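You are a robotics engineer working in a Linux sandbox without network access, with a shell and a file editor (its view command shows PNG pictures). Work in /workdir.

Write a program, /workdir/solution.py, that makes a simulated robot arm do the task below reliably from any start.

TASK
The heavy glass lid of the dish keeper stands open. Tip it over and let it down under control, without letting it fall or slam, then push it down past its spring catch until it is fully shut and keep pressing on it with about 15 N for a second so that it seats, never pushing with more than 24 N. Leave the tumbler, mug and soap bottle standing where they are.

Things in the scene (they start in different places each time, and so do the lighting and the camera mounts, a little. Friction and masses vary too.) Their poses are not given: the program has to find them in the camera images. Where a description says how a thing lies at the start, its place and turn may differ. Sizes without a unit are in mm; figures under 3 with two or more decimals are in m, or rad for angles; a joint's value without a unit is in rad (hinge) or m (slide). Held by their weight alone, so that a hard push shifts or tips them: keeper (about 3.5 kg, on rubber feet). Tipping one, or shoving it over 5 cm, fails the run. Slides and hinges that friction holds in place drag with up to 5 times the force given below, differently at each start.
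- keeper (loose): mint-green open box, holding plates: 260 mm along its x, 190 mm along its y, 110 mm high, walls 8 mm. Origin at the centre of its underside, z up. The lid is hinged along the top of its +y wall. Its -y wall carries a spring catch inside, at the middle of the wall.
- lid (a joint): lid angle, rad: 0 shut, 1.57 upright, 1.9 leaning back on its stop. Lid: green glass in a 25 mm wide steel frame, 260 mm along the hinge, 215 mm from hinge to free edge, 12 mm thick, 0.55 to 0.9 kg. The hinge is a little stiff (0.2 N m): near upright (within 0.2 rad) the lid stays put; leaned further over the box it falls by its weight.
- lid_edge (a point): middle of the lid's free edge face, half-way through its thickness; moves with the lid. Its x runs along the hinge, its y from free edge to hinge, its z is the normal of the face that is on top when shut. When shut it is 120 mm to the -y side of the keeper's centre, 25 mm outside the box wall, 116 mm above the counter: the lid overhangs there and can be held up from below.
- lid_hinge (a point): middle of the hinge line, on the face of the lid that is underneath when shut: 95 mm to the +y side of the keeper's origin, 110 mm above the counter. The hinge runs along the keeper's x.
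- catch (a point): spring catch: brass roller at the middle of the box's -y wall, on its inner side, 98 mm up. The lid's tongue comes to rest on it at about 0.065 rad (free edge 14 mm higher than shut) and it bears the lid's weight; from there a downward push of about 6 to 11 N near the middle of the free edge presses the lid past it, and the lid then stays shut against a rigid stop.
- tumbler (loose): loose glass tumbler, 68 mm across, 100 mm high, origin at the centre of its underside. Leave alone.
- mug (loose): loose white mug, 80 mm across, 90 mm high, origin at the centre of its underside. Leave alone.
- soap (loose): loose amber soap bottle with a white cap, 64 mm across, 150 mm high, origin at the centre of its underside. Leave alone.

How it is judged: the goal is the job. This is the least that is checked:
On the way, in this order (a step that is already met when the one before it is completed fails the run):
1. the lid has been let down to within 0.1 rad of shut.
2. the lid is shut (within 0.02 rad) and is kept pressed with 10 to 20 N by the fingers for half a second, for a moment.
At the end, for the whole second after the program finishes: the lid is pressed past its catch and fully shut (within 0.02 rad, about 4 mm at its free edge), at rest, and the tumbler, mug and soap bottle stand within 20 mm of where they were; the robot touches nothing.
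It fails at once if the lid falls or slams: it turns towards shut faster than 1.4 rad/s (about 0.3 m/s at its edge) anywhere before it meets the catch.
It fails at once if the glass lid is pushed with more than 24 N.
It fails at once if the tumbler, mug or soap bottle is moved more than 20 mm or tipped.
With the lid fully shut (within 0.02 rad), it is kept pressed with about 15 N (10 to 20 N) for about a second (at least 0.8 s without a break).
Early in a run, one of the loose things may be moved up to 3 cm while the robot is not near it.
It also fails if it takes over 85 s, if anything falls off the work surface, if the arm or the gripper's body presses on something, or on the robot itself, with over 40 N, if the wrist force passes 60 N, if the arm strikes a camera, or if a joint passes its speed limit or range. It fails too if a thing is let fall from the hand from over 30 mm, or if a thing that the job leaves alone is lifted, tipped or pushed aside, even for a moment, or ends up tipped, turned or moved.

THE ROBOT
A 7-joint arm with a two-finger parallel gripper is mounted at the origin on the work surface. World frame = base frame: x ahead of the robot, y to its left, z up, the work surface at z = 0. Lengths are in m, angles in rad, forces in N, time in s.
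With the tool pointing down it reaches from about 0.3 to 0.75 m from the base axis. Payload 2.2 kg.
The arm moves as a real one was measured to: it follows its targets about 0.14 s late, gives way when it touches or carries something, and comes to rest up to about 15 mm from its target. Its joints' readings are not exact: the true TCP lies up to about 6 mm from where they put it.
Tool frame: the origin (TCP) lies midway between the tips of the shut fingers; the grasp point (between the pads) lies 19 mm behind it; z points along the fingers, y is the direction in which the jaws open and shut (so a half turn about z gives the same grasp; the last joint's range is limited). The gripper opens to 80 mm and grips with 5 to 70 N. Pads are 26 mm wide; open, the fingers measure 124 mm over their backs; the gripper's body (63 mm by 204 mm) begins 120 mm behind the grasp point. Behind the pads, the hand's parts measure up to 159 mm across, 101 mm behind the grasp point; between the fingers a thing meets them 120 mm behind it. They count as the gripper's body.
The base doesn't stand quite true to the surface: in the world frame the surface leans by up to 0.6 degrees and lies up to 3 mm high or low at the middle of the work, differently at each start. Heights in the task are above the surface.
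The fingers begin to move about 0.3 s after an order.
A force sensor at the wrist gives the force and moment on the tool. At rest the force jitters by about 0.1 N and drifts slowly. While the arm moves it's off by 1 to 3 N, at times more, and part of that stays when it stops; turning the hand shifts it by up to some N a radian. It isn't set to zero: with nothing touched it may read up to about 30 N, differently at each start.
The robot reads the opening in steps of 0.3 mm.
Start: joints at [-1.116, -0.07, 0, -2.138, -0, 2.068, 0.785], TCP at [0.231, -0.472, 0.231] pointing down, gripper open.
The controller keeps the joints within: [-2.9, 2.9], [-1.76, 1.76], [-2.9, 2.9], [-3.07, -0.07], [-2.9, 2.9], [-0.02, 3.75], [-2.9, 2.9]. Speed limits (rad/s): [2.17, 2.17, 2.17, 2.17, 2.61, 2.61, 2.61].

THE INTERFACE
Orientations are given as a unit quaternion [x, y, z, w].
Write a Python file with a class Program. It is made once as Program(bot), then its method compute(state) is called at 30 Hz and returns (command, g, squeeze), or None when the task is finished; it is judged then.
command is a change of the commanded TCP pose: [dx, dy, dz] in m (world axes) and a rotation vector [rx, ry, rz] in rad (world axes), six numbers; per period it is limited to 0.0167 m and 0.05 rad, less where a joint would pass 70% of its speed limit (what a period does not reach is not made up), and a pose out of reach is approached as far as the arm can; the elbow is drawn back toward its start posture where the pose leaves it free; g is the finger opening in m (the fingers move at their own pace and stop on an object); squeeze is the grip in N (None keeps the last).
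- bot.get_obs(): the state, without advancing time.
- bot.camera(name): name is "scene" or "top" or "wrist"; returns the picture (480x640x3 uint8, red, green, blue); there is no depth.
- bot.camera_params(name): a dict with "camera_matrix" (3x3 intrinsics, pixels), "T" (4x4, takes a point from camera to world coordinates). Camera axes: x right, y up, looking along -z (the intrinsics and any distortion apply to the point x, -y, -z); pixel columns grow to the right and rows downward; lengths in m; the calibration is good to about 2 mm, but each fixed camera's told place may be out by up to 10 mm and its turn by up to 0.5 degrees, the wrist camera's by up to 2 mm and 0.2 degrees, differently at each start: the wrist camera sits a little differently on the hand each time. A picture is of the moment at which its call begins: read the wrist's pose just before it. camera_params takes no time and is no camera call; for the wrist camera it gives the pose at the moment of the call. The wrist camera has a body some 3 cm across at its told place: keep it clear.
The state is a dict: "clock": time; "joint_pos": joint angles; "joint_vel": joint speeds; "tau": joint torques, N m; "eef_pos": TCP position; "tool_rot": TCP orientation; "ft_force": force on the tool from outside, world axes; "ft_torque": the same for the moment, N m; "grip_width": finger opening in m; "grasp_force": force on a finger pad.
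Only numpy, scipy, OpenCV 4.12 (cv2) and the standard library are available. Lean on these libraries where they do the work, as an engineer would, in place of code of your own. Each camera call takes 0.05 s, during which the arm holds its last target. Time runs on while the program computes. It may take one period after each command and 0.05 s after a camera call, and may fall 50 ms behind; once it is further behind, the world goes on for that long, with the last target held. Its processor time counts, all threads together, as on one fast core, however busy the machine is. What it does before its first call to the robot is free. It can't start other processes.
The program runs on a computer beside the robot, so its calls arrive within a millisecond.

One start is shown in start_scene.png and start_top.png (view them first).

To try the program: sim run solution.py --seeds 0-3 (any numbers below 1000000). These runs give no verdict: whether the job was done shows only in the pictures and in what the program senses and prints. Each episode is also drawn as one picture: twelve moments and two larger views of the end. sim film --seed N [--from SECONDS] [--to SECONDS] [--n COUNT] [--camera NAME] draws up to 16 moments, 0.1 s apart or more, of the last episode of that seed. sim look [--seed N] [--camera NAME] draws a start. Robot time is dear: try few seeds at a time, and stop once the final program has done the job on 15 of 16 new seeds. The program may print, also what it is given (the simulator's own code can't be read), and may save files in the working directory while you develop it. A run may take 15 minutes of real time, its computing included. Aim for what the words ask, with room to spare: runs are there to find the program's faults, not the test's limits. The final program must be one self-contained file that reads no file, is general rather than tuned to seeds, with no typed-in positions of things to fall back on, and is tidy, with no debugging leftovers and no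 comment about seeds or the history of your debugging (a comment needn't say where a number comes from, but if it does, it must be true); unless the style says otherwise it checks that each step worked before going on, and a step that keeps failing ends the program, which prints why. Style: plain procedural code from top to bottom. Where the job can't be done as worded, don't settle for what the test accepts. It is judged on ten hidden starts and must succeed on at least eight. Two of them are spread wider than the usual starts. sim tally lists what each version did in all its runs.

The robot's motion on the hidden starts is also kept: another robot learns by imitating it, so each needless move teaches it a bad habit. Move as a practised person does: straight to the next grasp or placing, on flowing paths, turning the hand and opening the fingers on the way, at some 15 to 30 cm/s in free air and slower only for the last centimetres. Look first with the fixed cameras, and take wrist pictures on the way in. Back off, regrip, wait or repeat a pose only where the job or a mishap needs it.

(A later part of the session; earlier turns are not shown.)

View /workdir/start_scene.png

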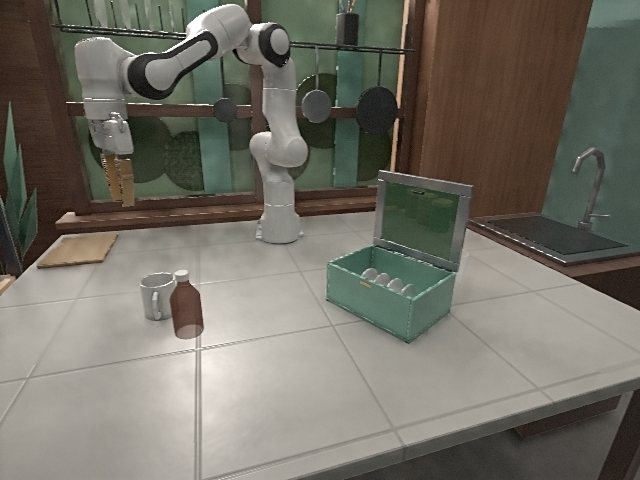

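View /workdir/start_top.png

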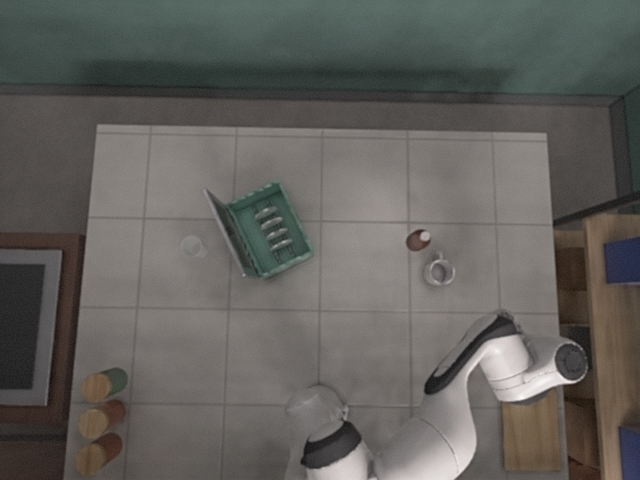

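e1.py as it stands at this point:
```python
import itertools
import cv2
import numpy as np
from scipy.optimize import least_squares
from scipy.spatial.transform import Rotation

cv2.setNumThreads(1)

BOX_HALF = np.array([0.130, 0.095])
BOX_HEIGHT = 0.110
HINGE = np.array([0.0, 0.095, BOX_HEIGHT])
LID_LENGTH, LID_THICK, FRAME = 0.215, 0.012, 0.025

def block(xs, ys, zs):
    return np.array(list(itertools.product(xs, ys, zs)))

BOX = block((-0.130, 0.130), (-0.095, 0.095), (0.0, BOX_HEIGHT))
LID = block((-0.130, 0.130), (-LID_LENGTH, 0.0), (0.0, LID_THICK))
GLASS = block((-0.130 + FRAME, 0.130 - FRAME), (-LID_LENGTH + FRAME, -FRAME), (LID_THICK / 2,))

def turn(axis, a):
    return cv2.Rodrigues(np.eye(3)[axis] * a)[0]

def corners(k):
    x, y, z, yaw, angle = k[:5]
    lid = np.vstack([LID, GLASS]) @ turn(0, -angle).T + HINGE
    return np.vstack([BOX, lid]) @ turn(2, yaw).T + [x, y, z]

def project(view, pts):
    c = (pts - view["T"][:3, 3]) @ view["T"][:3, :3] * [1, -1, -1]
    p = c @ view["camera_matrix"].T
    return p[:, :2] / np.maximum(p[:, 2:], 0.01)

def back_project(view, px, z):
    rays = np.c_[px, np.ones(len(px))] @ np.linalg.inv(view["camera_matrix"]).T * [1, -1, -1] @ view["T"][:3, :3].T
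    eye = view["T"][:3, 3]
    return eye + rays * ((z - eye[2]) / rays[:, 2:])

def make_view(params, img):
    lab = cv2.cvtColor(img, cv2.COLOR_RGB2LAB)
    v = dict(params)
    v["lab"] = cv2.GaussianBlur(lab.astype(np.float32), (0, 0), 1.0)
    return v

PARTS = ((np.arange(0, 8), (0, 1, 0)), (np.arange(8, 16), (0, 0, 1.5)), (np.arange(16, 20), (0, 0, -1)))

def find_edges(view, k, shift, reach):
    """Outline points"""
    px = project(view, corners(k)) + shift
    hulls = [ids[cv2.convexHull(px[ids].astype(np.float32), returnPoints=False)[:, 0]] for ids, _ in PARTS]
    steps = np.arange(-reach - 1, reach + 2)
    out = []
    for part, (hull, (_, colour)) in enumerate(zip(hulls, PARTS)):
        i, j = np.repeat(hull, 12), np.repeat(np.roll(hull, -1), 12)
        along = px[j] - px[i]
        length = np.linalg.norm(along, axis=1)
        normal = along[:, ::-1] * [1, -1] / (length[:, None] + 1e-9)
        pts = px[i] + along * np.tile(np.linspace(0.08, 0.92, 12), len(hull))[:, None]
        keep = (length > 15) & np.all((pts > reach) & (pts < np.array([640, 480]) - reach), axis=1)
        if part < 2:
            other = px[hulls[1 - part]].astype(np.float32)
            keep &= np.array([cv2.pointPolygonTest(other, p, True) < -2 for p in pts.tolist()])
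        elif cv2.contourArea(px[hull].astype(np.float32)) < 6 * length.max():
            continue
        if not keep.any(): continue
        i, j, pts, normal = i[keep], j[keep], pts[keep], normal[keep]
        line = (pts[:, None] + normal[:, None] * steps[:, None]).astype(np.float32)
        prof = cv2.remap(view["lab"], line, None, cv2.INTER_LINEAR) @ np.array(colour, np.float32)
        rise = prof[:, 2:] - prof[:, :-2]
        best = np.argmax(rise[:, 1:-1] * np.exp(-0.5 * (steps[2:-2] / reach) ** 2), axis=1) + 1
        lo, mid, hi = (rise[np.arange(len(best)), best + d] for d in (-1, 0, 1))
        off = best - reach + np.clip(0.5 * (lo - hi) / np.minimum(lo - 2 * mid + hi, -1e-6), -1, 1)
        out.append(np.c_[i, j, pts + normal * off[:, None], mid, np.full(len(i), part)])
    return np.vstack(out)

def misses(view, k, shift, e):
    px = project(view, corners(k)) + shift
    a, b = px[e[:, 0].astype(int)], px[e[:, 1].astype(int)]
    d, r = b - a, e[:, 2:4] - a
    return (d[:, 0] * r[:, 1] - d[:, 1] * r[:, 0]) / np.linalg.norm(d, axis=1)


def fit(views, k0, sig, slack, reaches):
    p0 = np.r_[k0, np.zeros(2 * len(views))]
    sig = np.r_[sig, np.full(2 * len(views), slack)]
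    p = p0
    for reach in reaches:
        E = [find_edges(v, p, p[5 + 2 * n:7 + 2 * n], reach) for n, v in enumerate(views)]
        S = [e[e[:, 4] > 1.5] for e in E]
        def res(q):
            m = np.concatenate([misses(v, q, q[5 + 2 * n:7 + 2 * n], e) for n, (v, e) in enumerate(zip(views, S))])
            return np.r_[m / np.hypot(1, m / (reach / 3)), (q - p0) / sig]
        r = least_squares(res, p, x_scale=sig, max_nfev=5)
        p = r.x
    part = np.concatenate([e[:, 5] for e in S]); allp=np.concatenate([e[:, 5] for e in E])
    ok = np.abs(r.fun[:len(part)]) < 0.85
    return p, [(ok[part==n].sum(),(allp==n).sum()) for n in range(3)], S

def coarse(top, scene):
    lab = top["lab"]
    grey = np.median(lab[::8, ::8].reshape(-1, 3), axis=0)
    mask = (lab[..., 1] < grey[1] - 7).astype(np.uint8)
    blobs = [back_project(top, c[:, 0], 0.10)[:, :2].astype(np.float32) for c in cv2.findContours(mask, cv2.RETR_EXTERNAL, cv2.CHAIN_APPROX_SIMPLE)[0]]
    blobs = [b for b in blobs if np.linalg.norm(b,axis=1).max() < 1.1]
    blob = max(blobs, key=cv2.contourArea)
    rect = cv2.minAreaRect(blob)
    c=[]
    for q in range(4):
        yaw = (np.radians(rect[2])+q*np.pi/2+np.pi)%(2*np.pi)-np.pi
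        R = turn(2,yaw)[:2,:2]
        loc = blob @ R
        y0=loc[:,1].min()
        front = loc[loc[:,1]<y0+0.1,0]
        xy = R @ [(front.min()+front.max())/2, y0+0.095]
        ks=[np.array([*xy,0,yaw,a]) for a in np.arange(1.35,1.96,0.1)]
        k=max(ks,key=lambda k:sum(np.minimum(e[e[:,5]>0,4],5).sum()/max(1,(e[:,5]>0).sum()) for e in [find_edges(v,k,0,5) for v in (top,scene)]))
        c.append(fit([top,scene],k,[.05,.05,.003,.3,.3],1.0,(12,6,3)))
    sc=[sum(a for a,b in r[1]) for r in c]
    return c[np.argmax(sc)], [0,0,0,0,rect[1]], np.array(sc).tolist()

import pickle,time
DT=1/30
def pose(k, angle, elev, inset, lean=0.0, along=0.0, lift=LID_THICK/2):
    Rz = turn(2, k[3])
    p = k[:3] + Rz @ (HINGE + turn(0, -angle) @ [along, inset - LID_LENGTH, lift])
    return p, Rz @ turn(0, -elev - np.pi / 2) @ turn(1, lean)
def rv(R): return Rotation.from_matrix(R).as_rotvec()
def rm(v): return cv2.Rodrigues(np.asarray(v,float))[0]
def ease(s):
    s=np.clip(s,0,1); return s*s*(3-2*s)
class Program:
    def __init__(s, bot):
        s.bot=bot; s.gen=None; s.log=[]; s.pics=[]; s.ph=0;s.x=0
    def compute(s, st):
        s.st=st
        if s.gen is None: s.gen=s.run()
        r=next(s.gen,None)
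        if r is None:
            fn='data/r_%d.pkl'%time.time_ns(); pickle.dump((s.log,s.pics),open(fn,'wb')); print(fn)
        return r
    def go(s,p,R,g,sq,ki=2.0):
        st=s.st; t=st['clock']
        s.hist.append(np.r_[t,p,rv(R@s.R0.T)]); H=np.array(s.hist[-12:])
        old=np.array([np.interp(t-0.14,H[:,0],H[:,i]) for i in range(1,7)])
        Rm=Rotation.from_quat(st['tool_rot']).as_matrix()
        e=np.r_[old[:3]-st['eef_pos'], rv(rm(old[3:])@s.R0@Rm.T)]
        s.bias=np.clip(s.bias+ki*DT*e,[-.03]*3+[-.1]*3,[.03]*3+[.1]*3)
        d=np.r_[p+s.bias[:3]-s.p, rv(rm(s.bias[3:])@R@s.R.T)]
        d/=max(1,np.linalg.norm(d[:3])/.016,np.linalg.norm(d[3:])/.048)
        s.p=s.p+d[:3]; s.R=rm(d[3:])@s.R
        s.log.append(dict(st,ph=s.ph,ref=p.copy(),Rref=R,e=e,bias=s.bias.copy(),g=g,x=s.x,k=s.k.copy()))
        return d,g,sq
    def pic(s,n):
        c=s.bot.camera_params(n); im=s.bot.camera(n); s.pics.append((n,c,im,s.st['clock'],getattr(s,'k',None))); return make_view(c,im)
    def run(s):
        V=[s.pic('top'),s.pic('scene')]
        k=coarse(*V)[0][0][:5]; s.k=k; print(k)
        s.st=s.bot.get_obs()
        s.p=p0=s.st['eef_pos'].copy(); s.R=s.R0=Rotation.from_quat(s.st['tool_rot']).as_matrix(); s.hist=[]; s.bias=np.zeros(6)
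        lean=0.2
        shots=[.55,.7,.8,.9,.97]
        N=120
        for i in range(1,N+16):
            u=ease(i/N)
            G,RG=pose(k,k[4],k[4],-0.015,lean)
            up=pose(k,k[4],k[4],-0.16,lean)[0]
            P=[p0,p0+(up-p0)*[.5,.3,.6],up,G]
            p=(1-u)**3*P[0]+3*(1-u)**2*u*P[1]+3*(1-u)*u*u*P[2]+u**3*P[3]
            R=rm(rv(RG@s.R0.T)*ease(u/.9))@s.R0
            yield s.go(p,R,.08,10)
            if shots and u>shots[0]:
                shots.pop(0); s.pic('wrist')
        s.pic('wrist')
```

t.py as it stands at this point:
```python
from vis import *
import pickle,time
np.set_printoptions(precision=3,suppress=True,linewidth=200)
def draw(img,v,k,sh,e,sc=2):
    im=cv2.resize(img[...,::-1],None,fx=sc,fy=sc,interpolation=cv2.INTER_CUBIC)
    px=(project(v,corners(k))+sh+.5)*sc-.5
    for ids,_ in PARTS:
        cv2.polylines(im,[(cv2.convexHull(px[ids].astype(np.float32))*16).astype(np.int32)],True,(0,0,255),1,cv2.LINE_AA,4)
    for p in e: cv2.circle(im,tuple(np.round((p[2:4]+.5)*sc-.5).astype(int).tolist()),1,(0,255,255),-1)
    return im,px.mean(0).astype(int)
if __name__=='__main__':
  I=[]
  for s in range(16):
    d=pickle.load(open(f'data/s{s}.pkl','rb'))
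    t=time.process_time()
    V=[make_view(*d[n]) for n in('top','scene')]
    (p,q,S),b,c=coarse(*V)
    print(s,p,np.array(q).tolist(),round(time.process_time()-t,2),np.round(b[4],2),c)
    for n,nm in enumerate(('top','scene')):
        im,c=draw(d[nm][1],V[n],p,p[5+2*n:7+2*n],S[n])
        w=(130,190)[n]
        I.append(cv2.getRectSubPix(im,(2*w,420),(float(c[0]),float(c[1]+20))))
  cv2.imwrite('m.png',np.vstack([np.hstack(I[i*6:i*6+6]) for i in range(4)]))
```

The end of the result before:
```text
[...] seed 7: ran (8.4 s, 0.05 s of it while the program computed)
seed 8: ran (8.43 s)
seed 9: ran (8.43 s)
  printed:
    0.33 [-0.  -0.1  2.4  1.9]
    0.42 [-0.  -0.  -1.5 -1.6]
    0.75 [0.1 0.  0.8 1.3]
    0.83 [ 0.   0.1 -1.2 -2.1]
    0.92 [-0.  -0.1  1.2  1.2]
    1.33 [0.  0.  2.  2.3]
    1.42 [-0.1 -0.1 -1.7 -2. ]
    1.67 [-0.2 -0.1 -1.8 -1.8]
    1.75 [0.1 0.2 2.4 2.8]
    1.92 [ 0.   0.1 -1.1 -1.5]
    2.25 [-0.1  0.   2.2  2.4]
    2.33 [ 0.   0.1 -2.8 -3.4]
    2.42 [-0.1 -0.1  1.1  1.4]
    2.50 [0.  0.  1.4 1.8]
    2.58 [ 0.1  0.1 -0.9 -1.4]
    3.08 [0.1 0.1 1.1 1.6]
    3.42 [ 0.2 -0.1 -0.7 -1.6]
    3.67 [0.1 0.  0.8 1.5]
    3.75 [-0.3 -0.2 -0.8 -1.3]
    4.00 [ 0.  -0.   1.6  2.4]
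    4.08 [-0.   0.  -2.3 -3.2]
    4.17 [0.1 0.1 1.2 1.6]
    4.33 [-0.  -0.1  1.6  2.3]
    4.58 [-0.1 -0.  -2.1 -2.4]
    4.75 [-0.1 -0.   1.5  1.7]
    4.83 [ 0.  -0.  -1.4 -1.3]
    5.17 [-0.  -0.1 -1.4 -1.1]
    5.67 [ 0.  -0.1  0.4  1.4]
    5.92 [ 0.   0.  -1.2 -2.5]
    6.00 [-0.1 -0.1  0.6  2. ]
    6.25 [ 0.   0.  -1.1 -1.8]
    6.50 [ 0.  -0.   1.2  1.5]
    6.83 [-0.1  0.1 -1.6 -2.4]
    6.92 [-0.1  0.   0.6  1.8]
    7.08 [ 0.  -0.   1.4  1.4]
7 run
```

```bash
cd /workdir; cat > t3.py <<'E'
from t import *
R=[]
X,Y=np.meshgrid(np.linspace(.85,.25,300),np.linspace(.35,-.35,350),indexing='ij')
for s in range(3,7):
    log,pics=pickle.load(open(f'data/app{s}.pkl','rb'))
    r=[]
    for n,c,im,t,_ in [pics[0]]+pics[2:7]:
        m=project(c,np.c_[X.ravel(),Y.ravel(),0*X.ravel()+.11]).reshape(300,350,2).astype(np.float32)
        o=cv2.remap(im[...,::-1].copy(),m,None,cv2.INTER_LINEAR); o[::25]=255;o[:,::25]=255
        r.append(o)
        l=min(log,key=lambda l:abs(l['clock']-t)); print(s,'%.2f'%t,l['eef_pos'])
    R.append(np.hstack(r))
cv2.imwrite('m.png',np.vstack(R))
E
python3 t3.py
```

View /workdir/m.png

```text
3 0.00 [ 0.231 -0.472  0.231]
3 2.41 [ 0.387 -0.191  0.4  ]
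3 2.86 [ 0.415 -0.114  0.408]
3 3.21 [ 0.431 -0.07   0.401]
3 3.62 [ 0.443 -0.037  0.379]
3 4.04 [ 0.446 -0.023  0.353]
4 0.00 [ 0.231 -0.472  0.231]
4 2.41 [ 0.482 -0.024  0.407]
4 2.86 [0.538 0.091 0.416]
4 3.21 [0.572 0.155 0.408]
4 3.62 [0.593 0.203 0.388]
4 4.04 [0.603 0.221 0.366]
5 0.00 [ 0.231 -0.472  0.231]
5 2.41 [ 0.407 -0.064  0.395]
5 2.86 [0.44  0.041 0.411]
5 3.21 [0.465 0.105 0.404]
5 3.62 [0.483 0.155 0.383]
5 4.04 [0.492 0.176 0.362]
6 0.00 [ 0.231 -0.472  0.231]
6 2.41 [ 0.469 -0.022  0.401]
6 2.86 [0.524 0.084 0.409]
6 3.21 [0.555 0.148 0.402]
6 3.62 [0.571 0.193 0.381]
6 4.04 [0.579 0.208 0.36 ]
```

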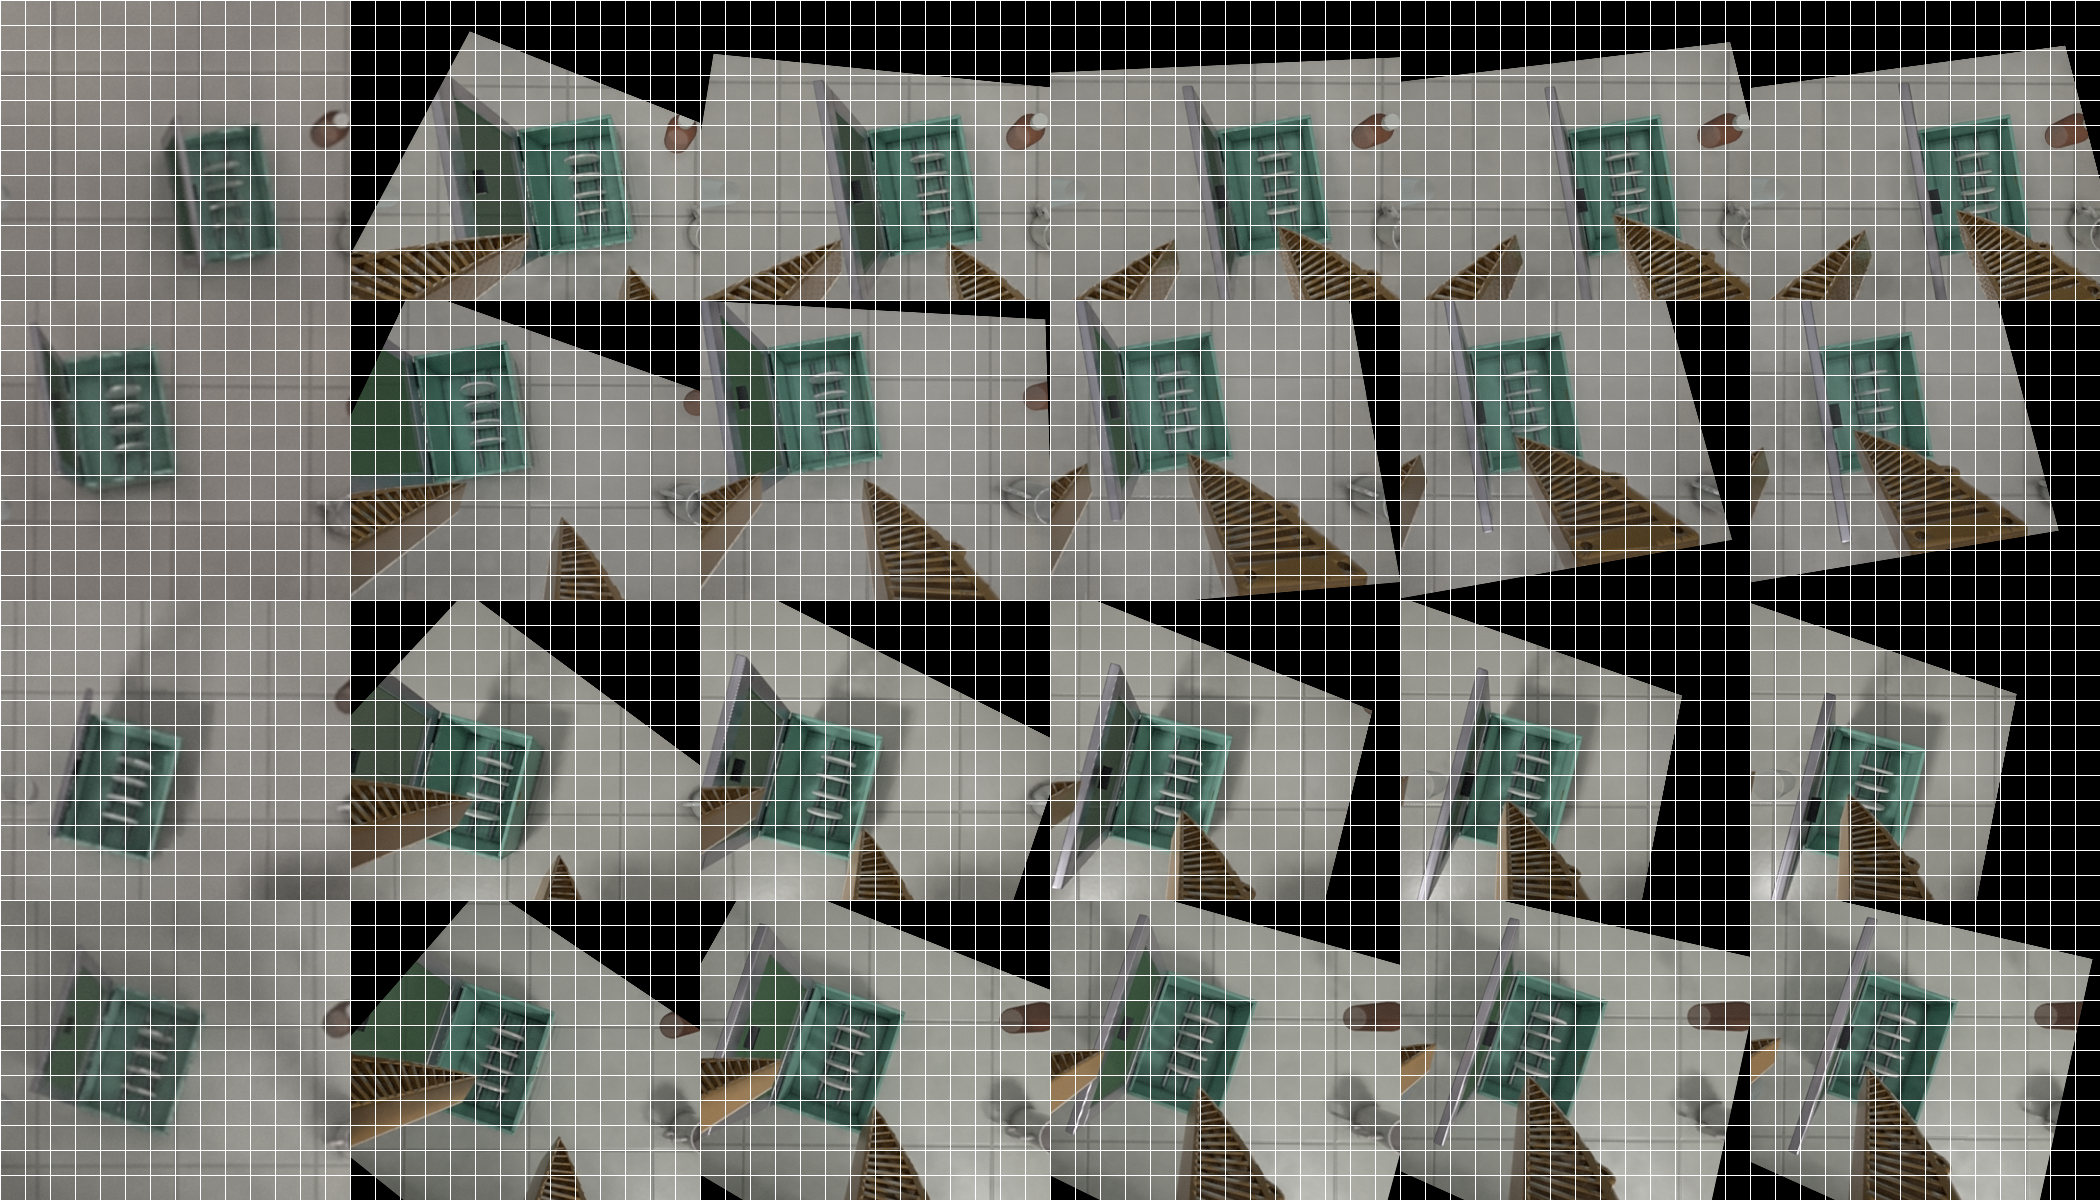

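```bash
cd /workdir; cat > solution.py <<'E'
"""Shut the glass lid of the dish keeper.

The keeper is found by fitting its outline to the fixed cameras' pictures, and
followed with the wrist camera on the way in. The fingers take the lid's free
edge between them and lead it round the hinge. Part of the way down the hand
stops tilting, to stay above the things on the counter, and the jaws part as
the lid turns between them. With the lid on its catch, the lower finger slips
out and the upper one presses the lid shut under force control.

A keeper is the array [x, y, z, yaw, lid angle]. The hand's tilt is measured
about the hinge like the lid's angle: 0 is level, pi/2 points straight down.
"""
import itertools
from types import SimpleNamespace

import cv2
import numpy as np
from scipy.optimize import least_squares
from scipy.spatial.transform import Rotation

cv2.setNumThreads(1)

# The keeper
HALF_X, HALF_Y, BOX_HEIGHT = 0.130, 0.095, 0.110
LID_LENGTH, LID_THICK, FRAME = 0.215, 0.012, 0.025
HINGE = np.array([0.0, HALF_Y, BOX_HEIGHT])
CATCH_ANGLE = 0.065

# The robot
DT, LAG, FINGER_LAG = 1 / 30, 0.14, 0.3
OPEN, PAD_HALF = 0.080, 0.013
SHOULDER = np.array([0.0, 0.0, 0.333])
TCP_TO_WRIST, WRIST_OFFSET = 0.312, 0.088
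IMAGE_SIZE = np.array([640, 480])

# The job
DEPTH = 0.020           # how far the fingertips reach past the lid's edge
PINCH, FIRM = 8.0, 60.0
PRESS_INSET = 0.016     # where the lid is pressed, from its free edge
PRESS_TILT = 1.15
PRESS_FORCE, PRESS_TIME = 15.0, 1.1


class Failed(Exception):
    """A step did not work; the message says why."""


# ---------------------------------------------------------------- geometry

def matrix(rotvec):
    return cv2.Rodrigues(np.asarray(rotvec, float))[0]


def rotvec(rot):
    return Rotation.from_matrix(rot).as_rotvec()


def ease(s):
    s = np.clip(s, 0.0, 1.0)
    return s * s * (3 - 2 * s)


def block(xs, ys, zs):
    return np.array(list(itertools.product(xs, ys, zs)))


BOX = block((-HALF_X, HALF_X), (-HALF_Y, HALF_Y), (0.0, BOX_HEIGHT))
LID = block((-HALF_X, HALF_X), (-LID_LENGTH, 0.0), (0.0, LID_THICK))
GLASS = block((FRAME - HALF_X, HALF_X - FRAME), (FRAME - LID_LENGTH, -FRAME), (LID_THICK / 2,))
CORNER_IDS = {"box": np.arange(0, 8), "lid": np.arange(8, 16), "glass": np.arange(16, 20)}


def to_world(keeper, points):
    return points @ matrix([0, 0, keeper[3]]).T + keeper[:3]


def on_lid(keeper, angle, points):
    """World place of points given from the hinge in the axes of the shut lid."""
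    return to_world(keeper, np.asarray(points) @ matrix([-angle, 0, 0]).T + HINGE)


def corners(keeper):
    return np.vstack([to_world(keeper, BOX), on_lid(keeper, keeper[4], np.vstack([LID, GLASS]))])


# ------------------------------------------------------------------ vision

def take_view(bot, name):
    view = dict(bot.camera_params(name))
    lab = cv2.cvtColor(bot.camera(name), cv2.COLOR_RGB2LAB)
    view["lab"] = cv2.GaussianBlur(lab.astype(np.float32), (0, 0), 1.0)
    view["grey"] = np.median(lab[::12, ::12].reshape(-1, 3), axis=0)
    view["hidden"] = np.zeros(lab.shape[:2], np.uint8)
    if name == "wrist":
        fingers = cv2.inRange(view["lab"], (0, view["grey"][1] - 1, view["grey"][2] + 5), (255, 255, 255))
        view["hidden"] = cv2.dilate(fingers, np.ones((13, 13), np.uint8))
    return view


def project(view, points):
    seen = (points - view["T"][:3, 3]) @ view["T"][:3, :3] * [1, -1, -1] @ view["camera_matrix"].T
    return seen[:, :2] / np.maximum(seen[:, 2:], 0.01)


def back_project(view, pixels, height):
    rays = np.c_[pixels, np.ones(len(pixels))] @ np.linalg.inv(view["camera_matrix"]).T
    rays = rays * [1, -1, -1] @ view["T"][:3, :3].T
    eye = view["T"][:3, 3]
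    return eye + rays * (height - eye[2]) / rays[:, 2:]


def edge_strength(part, rise):
    """How much an outward change of Lab colour looks like the outline of a part."""
    if part == "box":       # greener than the counter
        return rise[..., 1]
    if part == "glass":     # yellower than its frame
        return -rise[..., 2]
    return 1.2 * rise[..., 2] + 0.08 * np.abs(rise[..., 0])     # bluish steel


def find_edges(view, pixels, parts, reach):
    """Search across the outline through the corners `pixels`, `reach` pixels each way.

    Gives a row per place: the side's two corners, the edge's column and row, its strength.
    """
    hulls = {part: ids[cv2.convexHull(pixels[ids].astype(np.float32), returnPoints=False)[:, 0]]
             for part, ids in CORNER_IDS.items()}
    steps = np.arange(-reach - 1, reach + 2)
    rows = [np.empty((0, 5))]
    for part in parts:
        hull = hulls[part]
        sides = np.linalg.norm(pixels[np.roll(hull, -1)] - pixels[hull], axis=1)
        if part == "glass" and cv2.contourArea(pixels[hull].astype(np.float32)) < 8 * sides.max():
            continue
        counts = np.clip(sides // 5, 1, 14).astype(int)
        first, second = np.repeat(hull, counts), np.repeat(np.roll(hull, -1), counts)
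        along = pixels[second] - pixels[first]
        normals = along[:, ::-1] * [1, -1] / np.repeat(sides + 1e-9, counts)[:, None]
        places = pixels[first] + along * np.concatenate([(np.arange(n) + 1) / (n + 1) for n in counts])[:, None]
        keep = np.all((places > 4) & (places < IMAGE_SIZE - 5), axis=1)
        if part != "glass":
            other = pixels[hulls["lid" if part == "box" else "box"]].astype(np.float32)
            keep &= [cv2.pointPolygonTest(other, place, True) < -2 for place in places.tolist()]
        if not keep.any():
            continue
        lines = (places[keep, None] + normals[keep, None] * steps[:, None]).astype(np.float32)
        colours = cv2.remap(view["lab"], lines, None, cv2.INTER_LINEAR, borderMode=cv2.BORDER_REPLICATE)
        hidden = cv2.remap(view["hidden"], lines, None, cv2.INTER_NEAREST)[:, 1:-1] > 0
        strength = np.where(hidden, 0.0, edge_strength(part, colours[:, 2:] - colours[:, :-2]))
        best = 1 + np.argmax(strength[:, 1:-1] * np.exp(-0.5 * (steps[2:-2] / reach) ** 2), axis=1)
        before, peak, after = (strength[np.arange(len(best)), best + d] for d in (-1, 0, 1))
        offset = best - reach + np.clip((before - after) / np.minimum(2 * (before - 2 * peak + after), -1e-6), -1, 1)
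        found = places[keep] + normals[keep] * offset[:, None]
        rows.append(np.c_[first[keep], second[keep], found, peak][~hidden[:, reach]])
    return np.vstack(rows)


def edge_misses(pixels, edges):
    """Distance in pixels of each edge found from its side of the model."""
    start = pixels[edges[:, 0].astype(int)]
    side, point = pixels[edges[:, 1].astype(int)] - start, edges[:, 2:4] - start
    return (side[:, 0] * point[:, 1] - side[:, 1] * point[:, 0]) / np.linalg.norm(side, axis=1)


def fit_keeper(views, guess, spread, slack, stages):
    """Fit the keeper's outline to the views, each of which may be `slack` pixels out.

    Gives the keeper, the number of outline places that agree, and the number searched.
    """
    prior = np.r_[guess, np.zeros(2 * len(views))]
    spread = np.r_[spread, np.full(2 * len(views), slack)]

    def outlines(x):
        points = corners(x)
        return [project(view, points) + shift for view, shift in zip(views, x[5:].reshape(-1, 2))]

    def misses(x):
        return np.concatenate([edge_misses(pixels, e) for pixels, e in zip(outlines(x), edges)])

    def residuals(x):
        miss = misses(x)
        return np.r_[miss / np.hypot(1, 3 * miss / reach), (x - prior) / spread]

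    x = prior
    for parts, reach in stages:
        searched = [find_edges(view, pixels, parts, reach) for view, pixels in zip(views, outlines(x))]
        edges = [e[e[:, 4] > 1.5] for e in searched]
        x = least_squares(residuals, x, x_scale=spread, max_nfev=5).x
    return x[:5], int(np.sum(np.abs(misses(x)) < 1.6)), sum(map(len, searched))


def find_keeper(bot):
    """Find the keeper and its lid's angle with the two fixed cameras."""
    views = top, _ = take_view(bot, "top"), take_view(bot, "scene")
    green = (top["lab"][..., 1] < top["grey"][1] - 7).astype(np.uint8)
    blobs = [back_project(top, contour[:, 0], BOX_HEIGHT)[:, :2].astype(np.float32)
             for contour in cv2.findContours(green, cv2.RETR_EXTERNAL, cv2.CHAIN_APPROX_SIMPLE)[0]]
    blobs = [b for b in blobs if cv2.contourArea(b) > 0.015 and np.linalg.norm(b.mean(axis=0)) < 1.0]
    if not blobs:
        return None
    blob = max(blobs, key=cv2.contourArea)

    def lid_evidence(keeper):
        edges = np.vstack([find_edges(v, project(v, corners(keeper)), ("lid", "glass"), 5) for v in views])
        return np.minimum(edges[:, 4], 5).sum() / (len(edges) + 10)

    fits = []
    for quarter in range(4):    # each side of the blob may be the front wall
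        yaw = (np.radians(cv2.minAreaRect(blob)[2]) + quarter * np.pi / 2 + np.pi) % (2 * np.pi) - np.pi
        axes = matrix([0, 0, yaw])[:2, :2]
        local = blob @ axes
        front = local[:, 1].min()
        across = local[local[:, 1] < front + HALF_Y, 0]
        centre = axes @ [(across.min() + across.max()) / 2, front + HALF_Y]
        guess = max((np.r_[centre, 0, yaw, angle] for angle in np.arange(1.3, 1.95, 0.1)), key=lid_evidence)
        stages = [(tuple(CORNER_IDS), reach) for reach in (12, 6, 3)]
        fits.append(fit_keeper(views, guess, [0.05, 0.05, 0.002, 0.3, 0.3], 1.0, stages))
    keeper, agree, searched = max(fits, key=lambda fit: fit[1])
    return keeper if agree > 0.35 * searched else None


def track_keeper(bot, keeper):
    """Update the keeper from a wrist picture; None if the picture does not bear it out."""
    views = [take_view(bot, "wrist")]
    moved, _, _ = fit_keeper(views, keeper, [0.03, 0.03, 1e-4, 0.03, 1e-3], 0.1, [(("box",), 45), (("box",), 15)])
    stages = [(("box", "lid"), 14), (("box", "lid"), 4)]
    keeper, agree, searched = fit_keeper(views, moved, [0.01, 0.01, 0.002, 0.05, 0.03], 0.1, stages)
    return keeper if agree >= max(25, 0.5 * searched) else None


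# ---------------------------------------------------------------- planning

def hand_rotation(keeper, grip, tilt):
    return matrix([0, 0, keeper[3]]) @ matrix([-tilt - np.pi / 2, 0, 0]) @ matrix([0, grip.lean, 0])


def hand_tilt(grip, angle):
    """In line with the lid while that is steep, then levelling off at the grip's last tilt."""
    return angle + grip.last_tilt * max(0.0, 1 - angle / 1.5) ** 1.55


def holding_pose(keeper, grip, angle, depth=DEPTH, play=0.0):
    """TCP place, rotation and opening with the lid's edge on the lower finger and the upper tip on the lid."""
    tilt = hand_tilt(grip, angle)
    sin, cos = np.sin(tilt - angle), np.cos(tilt - angle)
    opening = (LID_THICK + (depth + PAD_HALF * abs(np.sin(grip.lean))) * sin) / cos + play
    tcp = [grip.along, depth * cos + opening / 2 * sin - LID_LENGTH, opening / 2 * cos - depth * sin]
    return on_lid(keeper, angle, tcp), hand_rotation(keeper, grip, tilt), opening


def wrist_reach(place, rot):
    """Distance from the shoulder to the wrist joint for a TCP pose."""
    axis = rot[:, 2]
    arm = place - TCP_TO_WRIST * axis - SHOULDER
    outward = arm - axis * (arm @ axis)
    return np.linalg.norm(arm - WRIST_OFFSET * outward / np.linalg.norm(outward))


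def choose_grip(keeper):
    """Choose where along the edge to grip, and how to lean along it, so that the arm reaches at ease."""
    def cost(grip):
        poses = [holding_pose(keeper, grip, keeper[4], -0.05)]
        poses += [holding_pose(keeper, grip, angle) for angle in (keeper[4], 0.7, 0.0)]
        reach = np.array([wrist_reach(place, rot) for place, rot, _ in poses])
        strain = max(0.0, reach.max() - 0.66) + max(0.0, 0.36 - reach.min())
        return strain + 0.04 * grip.lean ** 2 + 5 * grip.along ** 2

    return min((SimpleNamespace(along=along, lean=lean, last_tilt=0.95 + 0.2 * abs(lean))
                for along in (0.0, -0.02, -0.04, 0.02) for lean in np.arange(-0.3, 0.55, 0.1)), key=cost)


# ------------------------------------------------------------------ motion

def tool_rotation(state):
    return Rotation.from_quat(state["tool_rot"]).as_matrix()


def take_control(arm):
    arm.state = arm.bot.get_obs()
    arm.place, arm.rot = np.array(arm.state["eef_pos"]), tool_rotation(arm.state)
    arm.first_rot = arm.rot
    arm.wanted, arm.trim, arm.error = [], np.zeros(6), np.zeros(6)


def command(arm, place, rot, opening, squeeze):
    """One period's order that takes the commanded pose to the one given."""
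    step = np.r_[place - arm.place, rotvec(rot @ arm.rot.T)]
    step /= max(1.0, np.linalg.norm(step[:3]) / 0.016, np.linalg.norm(step[3:]) / 0.048)
    arm.place, arm.rot = arm.place + step[:3], matrix(step[3:]) @ arm.rot
    return step, opening, squeeze


def follow(arm, place, rot, opening, squeeze):
    """As command, but with feedback that takes out the arm's sag and friction."""
    now = arm.state["clock"]
    arm.wanted = arm.wanted[-10:] + [np.r_[now, place, rotvec(rot @ arm.first_rot.T)]]
    times, *tracks = np.transpose(arm.wanted)
    due = np.array([np.interp(now - LAG, times, track) for track in tracks])
    error = np.r_[due[:3] - arm.state["eef_pos"], rotvec(matrix(due[3:]) @ arm.first_rot @ tool_rotation(arm.state).T)]
    arm.error += 0.5 * (error - arm.error)
    limit = np.repeat([0.03, 0.08], 3)
    arm.trim = np.clip(arm.trim + 3.0 * DT * error, -limit, limit)
    extra = arm.trim + 0.7 * arm.error
    return command(arm, place + extra[:3], matrix(extra[3:]) @ rot, opening, squeeze)


def bezier(points, u):
    return np.array([(1 - u) ** 3, 3 * (1 - u) ** 2 * u, 3 * (1 - u) * u ** 2, u ** 3]) @ np.array(points)


# ------------------------------------------------------------------- steps

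def reach_lid(arm, keeper, grip):
    """Sweep in over the lid and down astride its edge, following the keeper in wrist pictures."""
    start, start_rot = arm.place, arm.rot
    aim = eased = keeper
    ticks = round(np.linalg.norm(holding_pose(keeper, grip, keeper[4])[0] - start) / 0.25 / DT) + 40
    shots = [0.68, 0.80, 0.89, 0.95]
    for tick in range(1, ticks + 1):
        u = ease(tick / ticks)
        eased = eased + 0.3 * (keeper - eased)
        aim = aim + 0.3 * (eased - aim)
        goal, goal_rot, _ = holding_pose(aim, grip, aim[4])
        above = holding_pose(aim, grip, aim[4], -0.17)[0]
        place = bezier([start, start + (above - start) * [0.4, 0.3, 0.6], above, goal], u)
        rot = matrix(rotvec(goal_rot @ start_rot.T) * ease(u / 0.85)) @ start_rot
        yield follow(arm, place, rot, OPEN, PINCH)
        if shots and u > shots[0]:
            shots.pop(0)
            seen = track_keeper(arm.bot, keeper)
            keeper = keeper if seen is None else seen
    return keeper


def pinch_lid(arm, keeper, grip):
    place, rot, _ = holding_pose(keeper, grip, keeper[4])
    for _ in range(round(2.5 / DT)):
        yield follow(arm, place, rot, 0.0, PINCH)
        if arm.state["grip_width"] < LID_THICK + 0.004 and arm.state["grasp_force"] > 2:
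            return
    raise Failed("the fingers did not close on the lid's edge")


def lower_lid(arm, keeper, grip):
    ticks = round(keeper[4] / 0.4 / DT)
    rest = arm.state["ft_force"].copy()
    for tick in range(1, ticks + 1):
        angle = keeper[4] + (0.08 - keeper[4]) * ease(tick / ticks)
        place, rot, opening = holding_pose(keeper, grip, angle)
        arm.dbg = angle, opening
        yield follow(arm, place, rot, 0.0, PINCH)
        if np.linalg.norm(arm.state["ft_force"] - rest) > 20:
            raise Failed("the lid resists")
    for tick in range(15):
        yield follow(arm, place, rot, 0.0, PINCH)
    track_keeper(arm.bot, np.r_[keeper[:4], 0.08])


def shut_lid(arm):
    try:
        keeper = find_keeper(arm.bot)
        grip = choose_grip(keeper)
        take_control(arm)
        keeper = yield from reach_lid(arm, keeper, grip)
        arm.keeper = keeper
        print(keeper, grip)
        yield from pinch_lid(arm, keeper, grip)
        yield from lower_lid(arm, keeper, grip)
    except Failed as failure:
        print("Stopped:", failure)


class Program:
    def __init__(self, bot):
        self.arm = SimpleNamespace(bot=bot, state=None)
        self.steps = shut_lid(self.arm)

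    def compute(self, state):
        self.arm.state = state
        return next(self.steps, None)
E
cat > wrap.py <<'E'

import pickle,time
np.set_printoptions(precision=3,suppress=True,linewidth=200)
_P=Program;_tk=track_keeper;_fk=fit_keeper;PICS=[];LAST=[None]
def fit_keeper(*a):
    r=_fk(*a);LAST[0]=r;return r
def track_keeper(bot,k,*a):
    r=_tk(bot,k,*a);print('trk %.2f'%bot.get_obs()['clock'],LAST[0],'' if r is not None else 'REJECT');return r
class B:
    def __init__(s,b): s.b=b; s.get_obs=b.get_obs; s.camera_params=b.camera_params
    def camera(s,n):
        c=s.b.camera_params(n);t=s.b.get_obs()['clock'];im=s.b.camera(n);PICS.append((n,c,im,t,None));return im
class Program(_P):
    def __init__(s,bot): super().__init__(B(bot)); s.log=[]
    def compute(s,st):
        r=super().compute(st); a=s.arm
        g=s.steps; ph='end'; loc={}
        while g is not None and getattr(g,'gi_frame',None) is not None:
            ph=g.gi_code.co_name; loc.update({k:np.copy(v) for k,v in g.gi_frame.f_locals.items() if isinstance(v,(float,np.ndarray))}); g=g.gi_yieldfrom
        if r is not None: s.log.append(dict(st,ph=ph,loc=loc,cmd=a.place.copy(),e=a.error.copy(),trim=a.trim.copy(),g=r[1],sq=r[2]))
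        else:
            fn='data/r_%d.pkl'%time.time_ns(); pickle.dump((s.log,PICS),open(fn,'wb')); print(fn)
        return r
E
cat > r.sh <<'E'
cat solution.py wrap.py > dev.py
sim run dev.py --seeds $1 > o.txt; awk '/^seed/{s=$2; sub(":","",s)} /data\/r_/{print "mv "$1" data/run"s".pkl"}' o.txt | sh; grep -v data/r_ o.txt
E
cat > lg.py <<'E'
import pickle,sys,numpy as np
from solution import *
log,pics=pickle.load(open(f'data/run{sys.argv[1]}.pkl','rb'))
t0=float(sys.argv[2]);n=int(sys.argv[3]);t1=float(sys.argv[4]) if len(sys.argv)>4 else 99
f=lambda v,w=6,p=1:''.join('%*.*f'%(w,p,x) for x in np.atleast_1d(v))
F0=[l for l in log if l['ph']=='reach_lid'][-1]['ft_force']
for l in log[::n]:
    if not t0<l['clock']<t1: continue
    k=l['loc']['keeper'];Rz=matrix([0,0,k[3]]);R=tool_rotation(l);w=l['grip_width']
    lo=(l['eef_pos']+R[:,1]*w/2-k[:3])@Rz-HINGE; up=(l['eef_pos']-R[:,1]*w/2-k[:3])@Rz-HINGE
    pol=lambda p:'%6.3f %5.1f'%(np.arctan2(p[2],-p[1]),215-1e3*np.hypot(p[1],p[2]))
    print('%5.2f %-6s'%(l['clock'],l['ph'][:6]),'th%5.2f'%l['loc'].get('angle',0),'lo',pol(lo),'upyz',f(up[1:]*1e3),'e',f(l['e'][:3]@Rz*1e3,5),'er',f(np.linalg.norm(l['e'][3:])*1e3,3,0),'c-p',f((l['cmd']-l['eef_pos'])@Rz*1e3,4,0),'F',f((l['ft_force']-F0)@Rz),'w',f([w*1e3,l['g']*1e3,l['loc'].get('opening',0)*1e3],5),'gf',f(l['grasp_force'],4))
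E
cat > t4.py <<'E'
from solution import *
import solution as S,pickle,time
np.set_printoptions(precision=3,suppress=True,linewidth=200)
class Bot:
    def __init__(s,d): s.d=d
    def camera(s,n): return s.d[n][1]
    def camera_params(s,n): return s.d[n][0]
_f=S.fit_keeper;L=[]
def ff(*a):
    r=_f(*a);L.append(r[1:]);return r
S.fit_keeper=ff
if __name__=='__main__':
  for s in range(16):
    L.clear();t=time.process_time();k=find_keeper(Bot(pickle.load(open(f'data/s{s}.pkl','rb'))));print(s,k,L,choose_grip(k),round(time.process_time()-t,2))
  for s in range(3,7):
    log,pics=pickle.load(open(f'data/app{s}.pkl','rb'));k=pics[2][4];print(s,k)
    for n,c,im,t,_ in pics[2:]:
        t=time.process_time();r=track_keeper(Bot({n:(c,im)}),k);print('  ',r,L[-1],round(time.process_time()-t,3));k=k if r is None else r
E
python3 t4.py
```

```text
0 [ 0.533 -0.075  0.004 -0.79   1.677] [(69, 239), (47, 234), (36, 217), (206, 233)] namespace(along=0.02, lean=np.float64(5.551115123125783e-17), last_tilt=np.float64(0.95)) 0.17
1 [ 0.491  0.18  -0.003  0.22   1.503] [(180, 191), (35, 177), (94, 183), (68, 222)] namespace(along=0.0, lean=np.float64(5.551115123125783e-17), last_tilt=np.float64(0.95)) 0.1
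2 [ 0.454  0.001  0.001 -0.308  1.601] [(57, 221), (67, 162), (40, 204), (120, 139)] namespace(along=0.0, lean=np.float64(5.551115123125783e-17), last_tilt=np.float64(0.95)) 0.09
3 [ 0.458 -0.095 -0.002  0.172  1.44 ] [(133, 177), (46, 229), (53, 213), (36, 220)] namespace(along=0.0, lean=np.float64(5.551115123125783e-17), last_tilt=np.float64(0.95)) 0.09
4 [0.617 0.11  0.003 0.17  1.611] [(205, 242), (51, 237), (73, 197), (70, 232)] namespace(along=0.0, lean=np.float64(5.551115123125783e-17), last_tilt=np.float64(0.95)) 0.1
5 [ 0.471  0.109  0.    -0.253  1.431] [(63, 237), (43, 142), (53, 175), (140, 173)] namespace(along=0.0, lean=np.float64(-0.09999999999999998), last_tilt=np.float64(0.97)) 0.09
6 [ 0.531  0.072  0.001 -0.313  1.737] [(32, 207), (51, 145), (41, 223), (197, 224)] namespace(along=0.0, lean=np.float64(0.10000000000000003), last_tilt=np.float64(0.97)) 0.09
7 [ 0.487  0.028  0.002 -0.208  1.506] [(36, 199), (90, 141), (50, 217), (131, 179)] namespace(along=0.0, lean=np.float64(5.551115123125783e-17), last_tilt=np.float64(0.95)) 0.09
8 [ 0.57   0.216 -0.004  0.026  1.687] [(57, 217), (39, 175), (86, 229), (226, 241)] namespace(along=0.0, lean=np.float64(0.2), last_tilt=np.float64(0.99)) 0.1
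9 [ 0.642 -0.015  0.     0.295  1.643] [(188, 211), (44, 220), (82, 201), (63, 233)] namespace(along=0.0, lean=np.float64(0.10000000000000003), last_tilt=np.float64(0.97)) 0.09
10 [ 0.693 -0.035 -0.001 -0.035  1.574] [(56, 238), (88, 199), (35, 237), (169, 209)] namespace(along=0.0, lean=np.float64(0.2), last_tilt=np.float64(0.99)) 0.09
11 [ 0.513  0.175 -0.002 -0.322  1.459] [(57, 239), (70, 137), (45, 175), (131, 180)] namespace(along=0.0, lean=np.float64(-0.09999999999999998), last_tilt=np.float64(0.97)) 0.09
12 [ 0.454  0.158 -0.003  0.271  1.488] [(164, 188), (35, 202), (78, 216), (58, 219)] namespace(along=0.0, lean=np.float64(5.551115123125783e-17), last_tilt=np.float64(0.95)) 0.09
13 [ 0.587  0.045  0.001 -0.036  1.431] [(55, 245), (80, 185), (33, 190), (147, 192)] namespace(along=0.0, lean=np.float64(5.551115123125783e-17), last_tilt=np.float64(0.95)) 0.09
14 [0.531 0.041 0.    0.527 1.639] [(182, 197), (42, 232), (87, 238), (58, 227)] namespace(along=0.0, lean=np.float64(5.551115123125783e-17), last_tilt=np.float64(0.95)) 0.09
15 [ 0.672  0.058 -0.003 -0.037  1.595] [(43, 242), (99, 234), (37, 243), (175, 244)] namespace(along=0.0, lean=np.float64(0.2), last_tilt=np.float64(0.99)) 0.1
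3 [ 0.457 -0.092 -0.003  0.167  1.45 ]
   [ 0.477 -0.091 -0.002  0.169  1.408] (59, 86) 0.019
   [ 0.478 -0.1   -0.003  0.177  1.446] (78, 85) 0.017
   [ 0.478 -0.1   -0.003  0.176  1.446] (62, 81) 0.016
   [ 0.478 -0.1   -0.002  0.174  1.441] (68, 80) 0.016
   [ 0.478 -0.1   -0.002  0.174  1.441] (58, 59) 0.016
   [ 0.479 -0.1   -0.004  0.173  1.445] (76, 76) 0.016
4 [0.617 0.11  0.005 0.169 1.609]
   [0.624 0.12  0.001 0.169 1.609] (39, 49) 0.016
   [ 0.644  0.099 -0.001  0.168  1.614] (70, 72) 0.015
   [ 0.644  0.098 -0.002  0.166  1.614] (76, 81) 0.014
   [ 0.644  0.098 -0.002  0.168  1.614] (68, 80) 0.014
   [ 0.645  0.097 -0.002  0.168  1.618] (53, 58) 0.014
   [ 0.645  0.097 -0.002  0.169  1.618] (54, 61) 0.014
5 [ 0.471  0.108  0.001 -0.261  1.431]
   [ 0.477  0.11  -0.    -0.253  1.42 ] (56, 56) 0.017
   [ 0.478  0.113  0.    -0.257  1.407] (77, 83) 0.017
   [ 0.476  0.109 -0.001 -0.257  1.429] (73, 79) 0.016
   [ 0.476  0.109 -0.001 -0.257  1.429] (73, 78) 0.015
   [ 0.451  0.121  0.001 -0.257  1.424] (60, 66) 0.016
   [ 0.451  0.12   0.001 -0.257  1.423] (63, 66) 0.016
6 [ 0.532  0.072  0.002 -0.312  1.731]
   [ 0.535  0.078  0.004 -0.327  1.727] (39, 50) 0.016
   [ 0.532  0.07   0.003 -0.334  1.734] (68, 77) 0.015
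   [ 0.556  0.066  0.002 -0.333  1.739] (68, 80) 0.014
   [ 0.556  0.065  0.001 -0.329  1.741] (54, 82) 0.014
   [ 0.556  0.064  0.001 -0.328  1.742] (53, 82) 0.014
   [ 0.556  0.065  0.001 -0.328  1.742] (55, 83) 0.014
```

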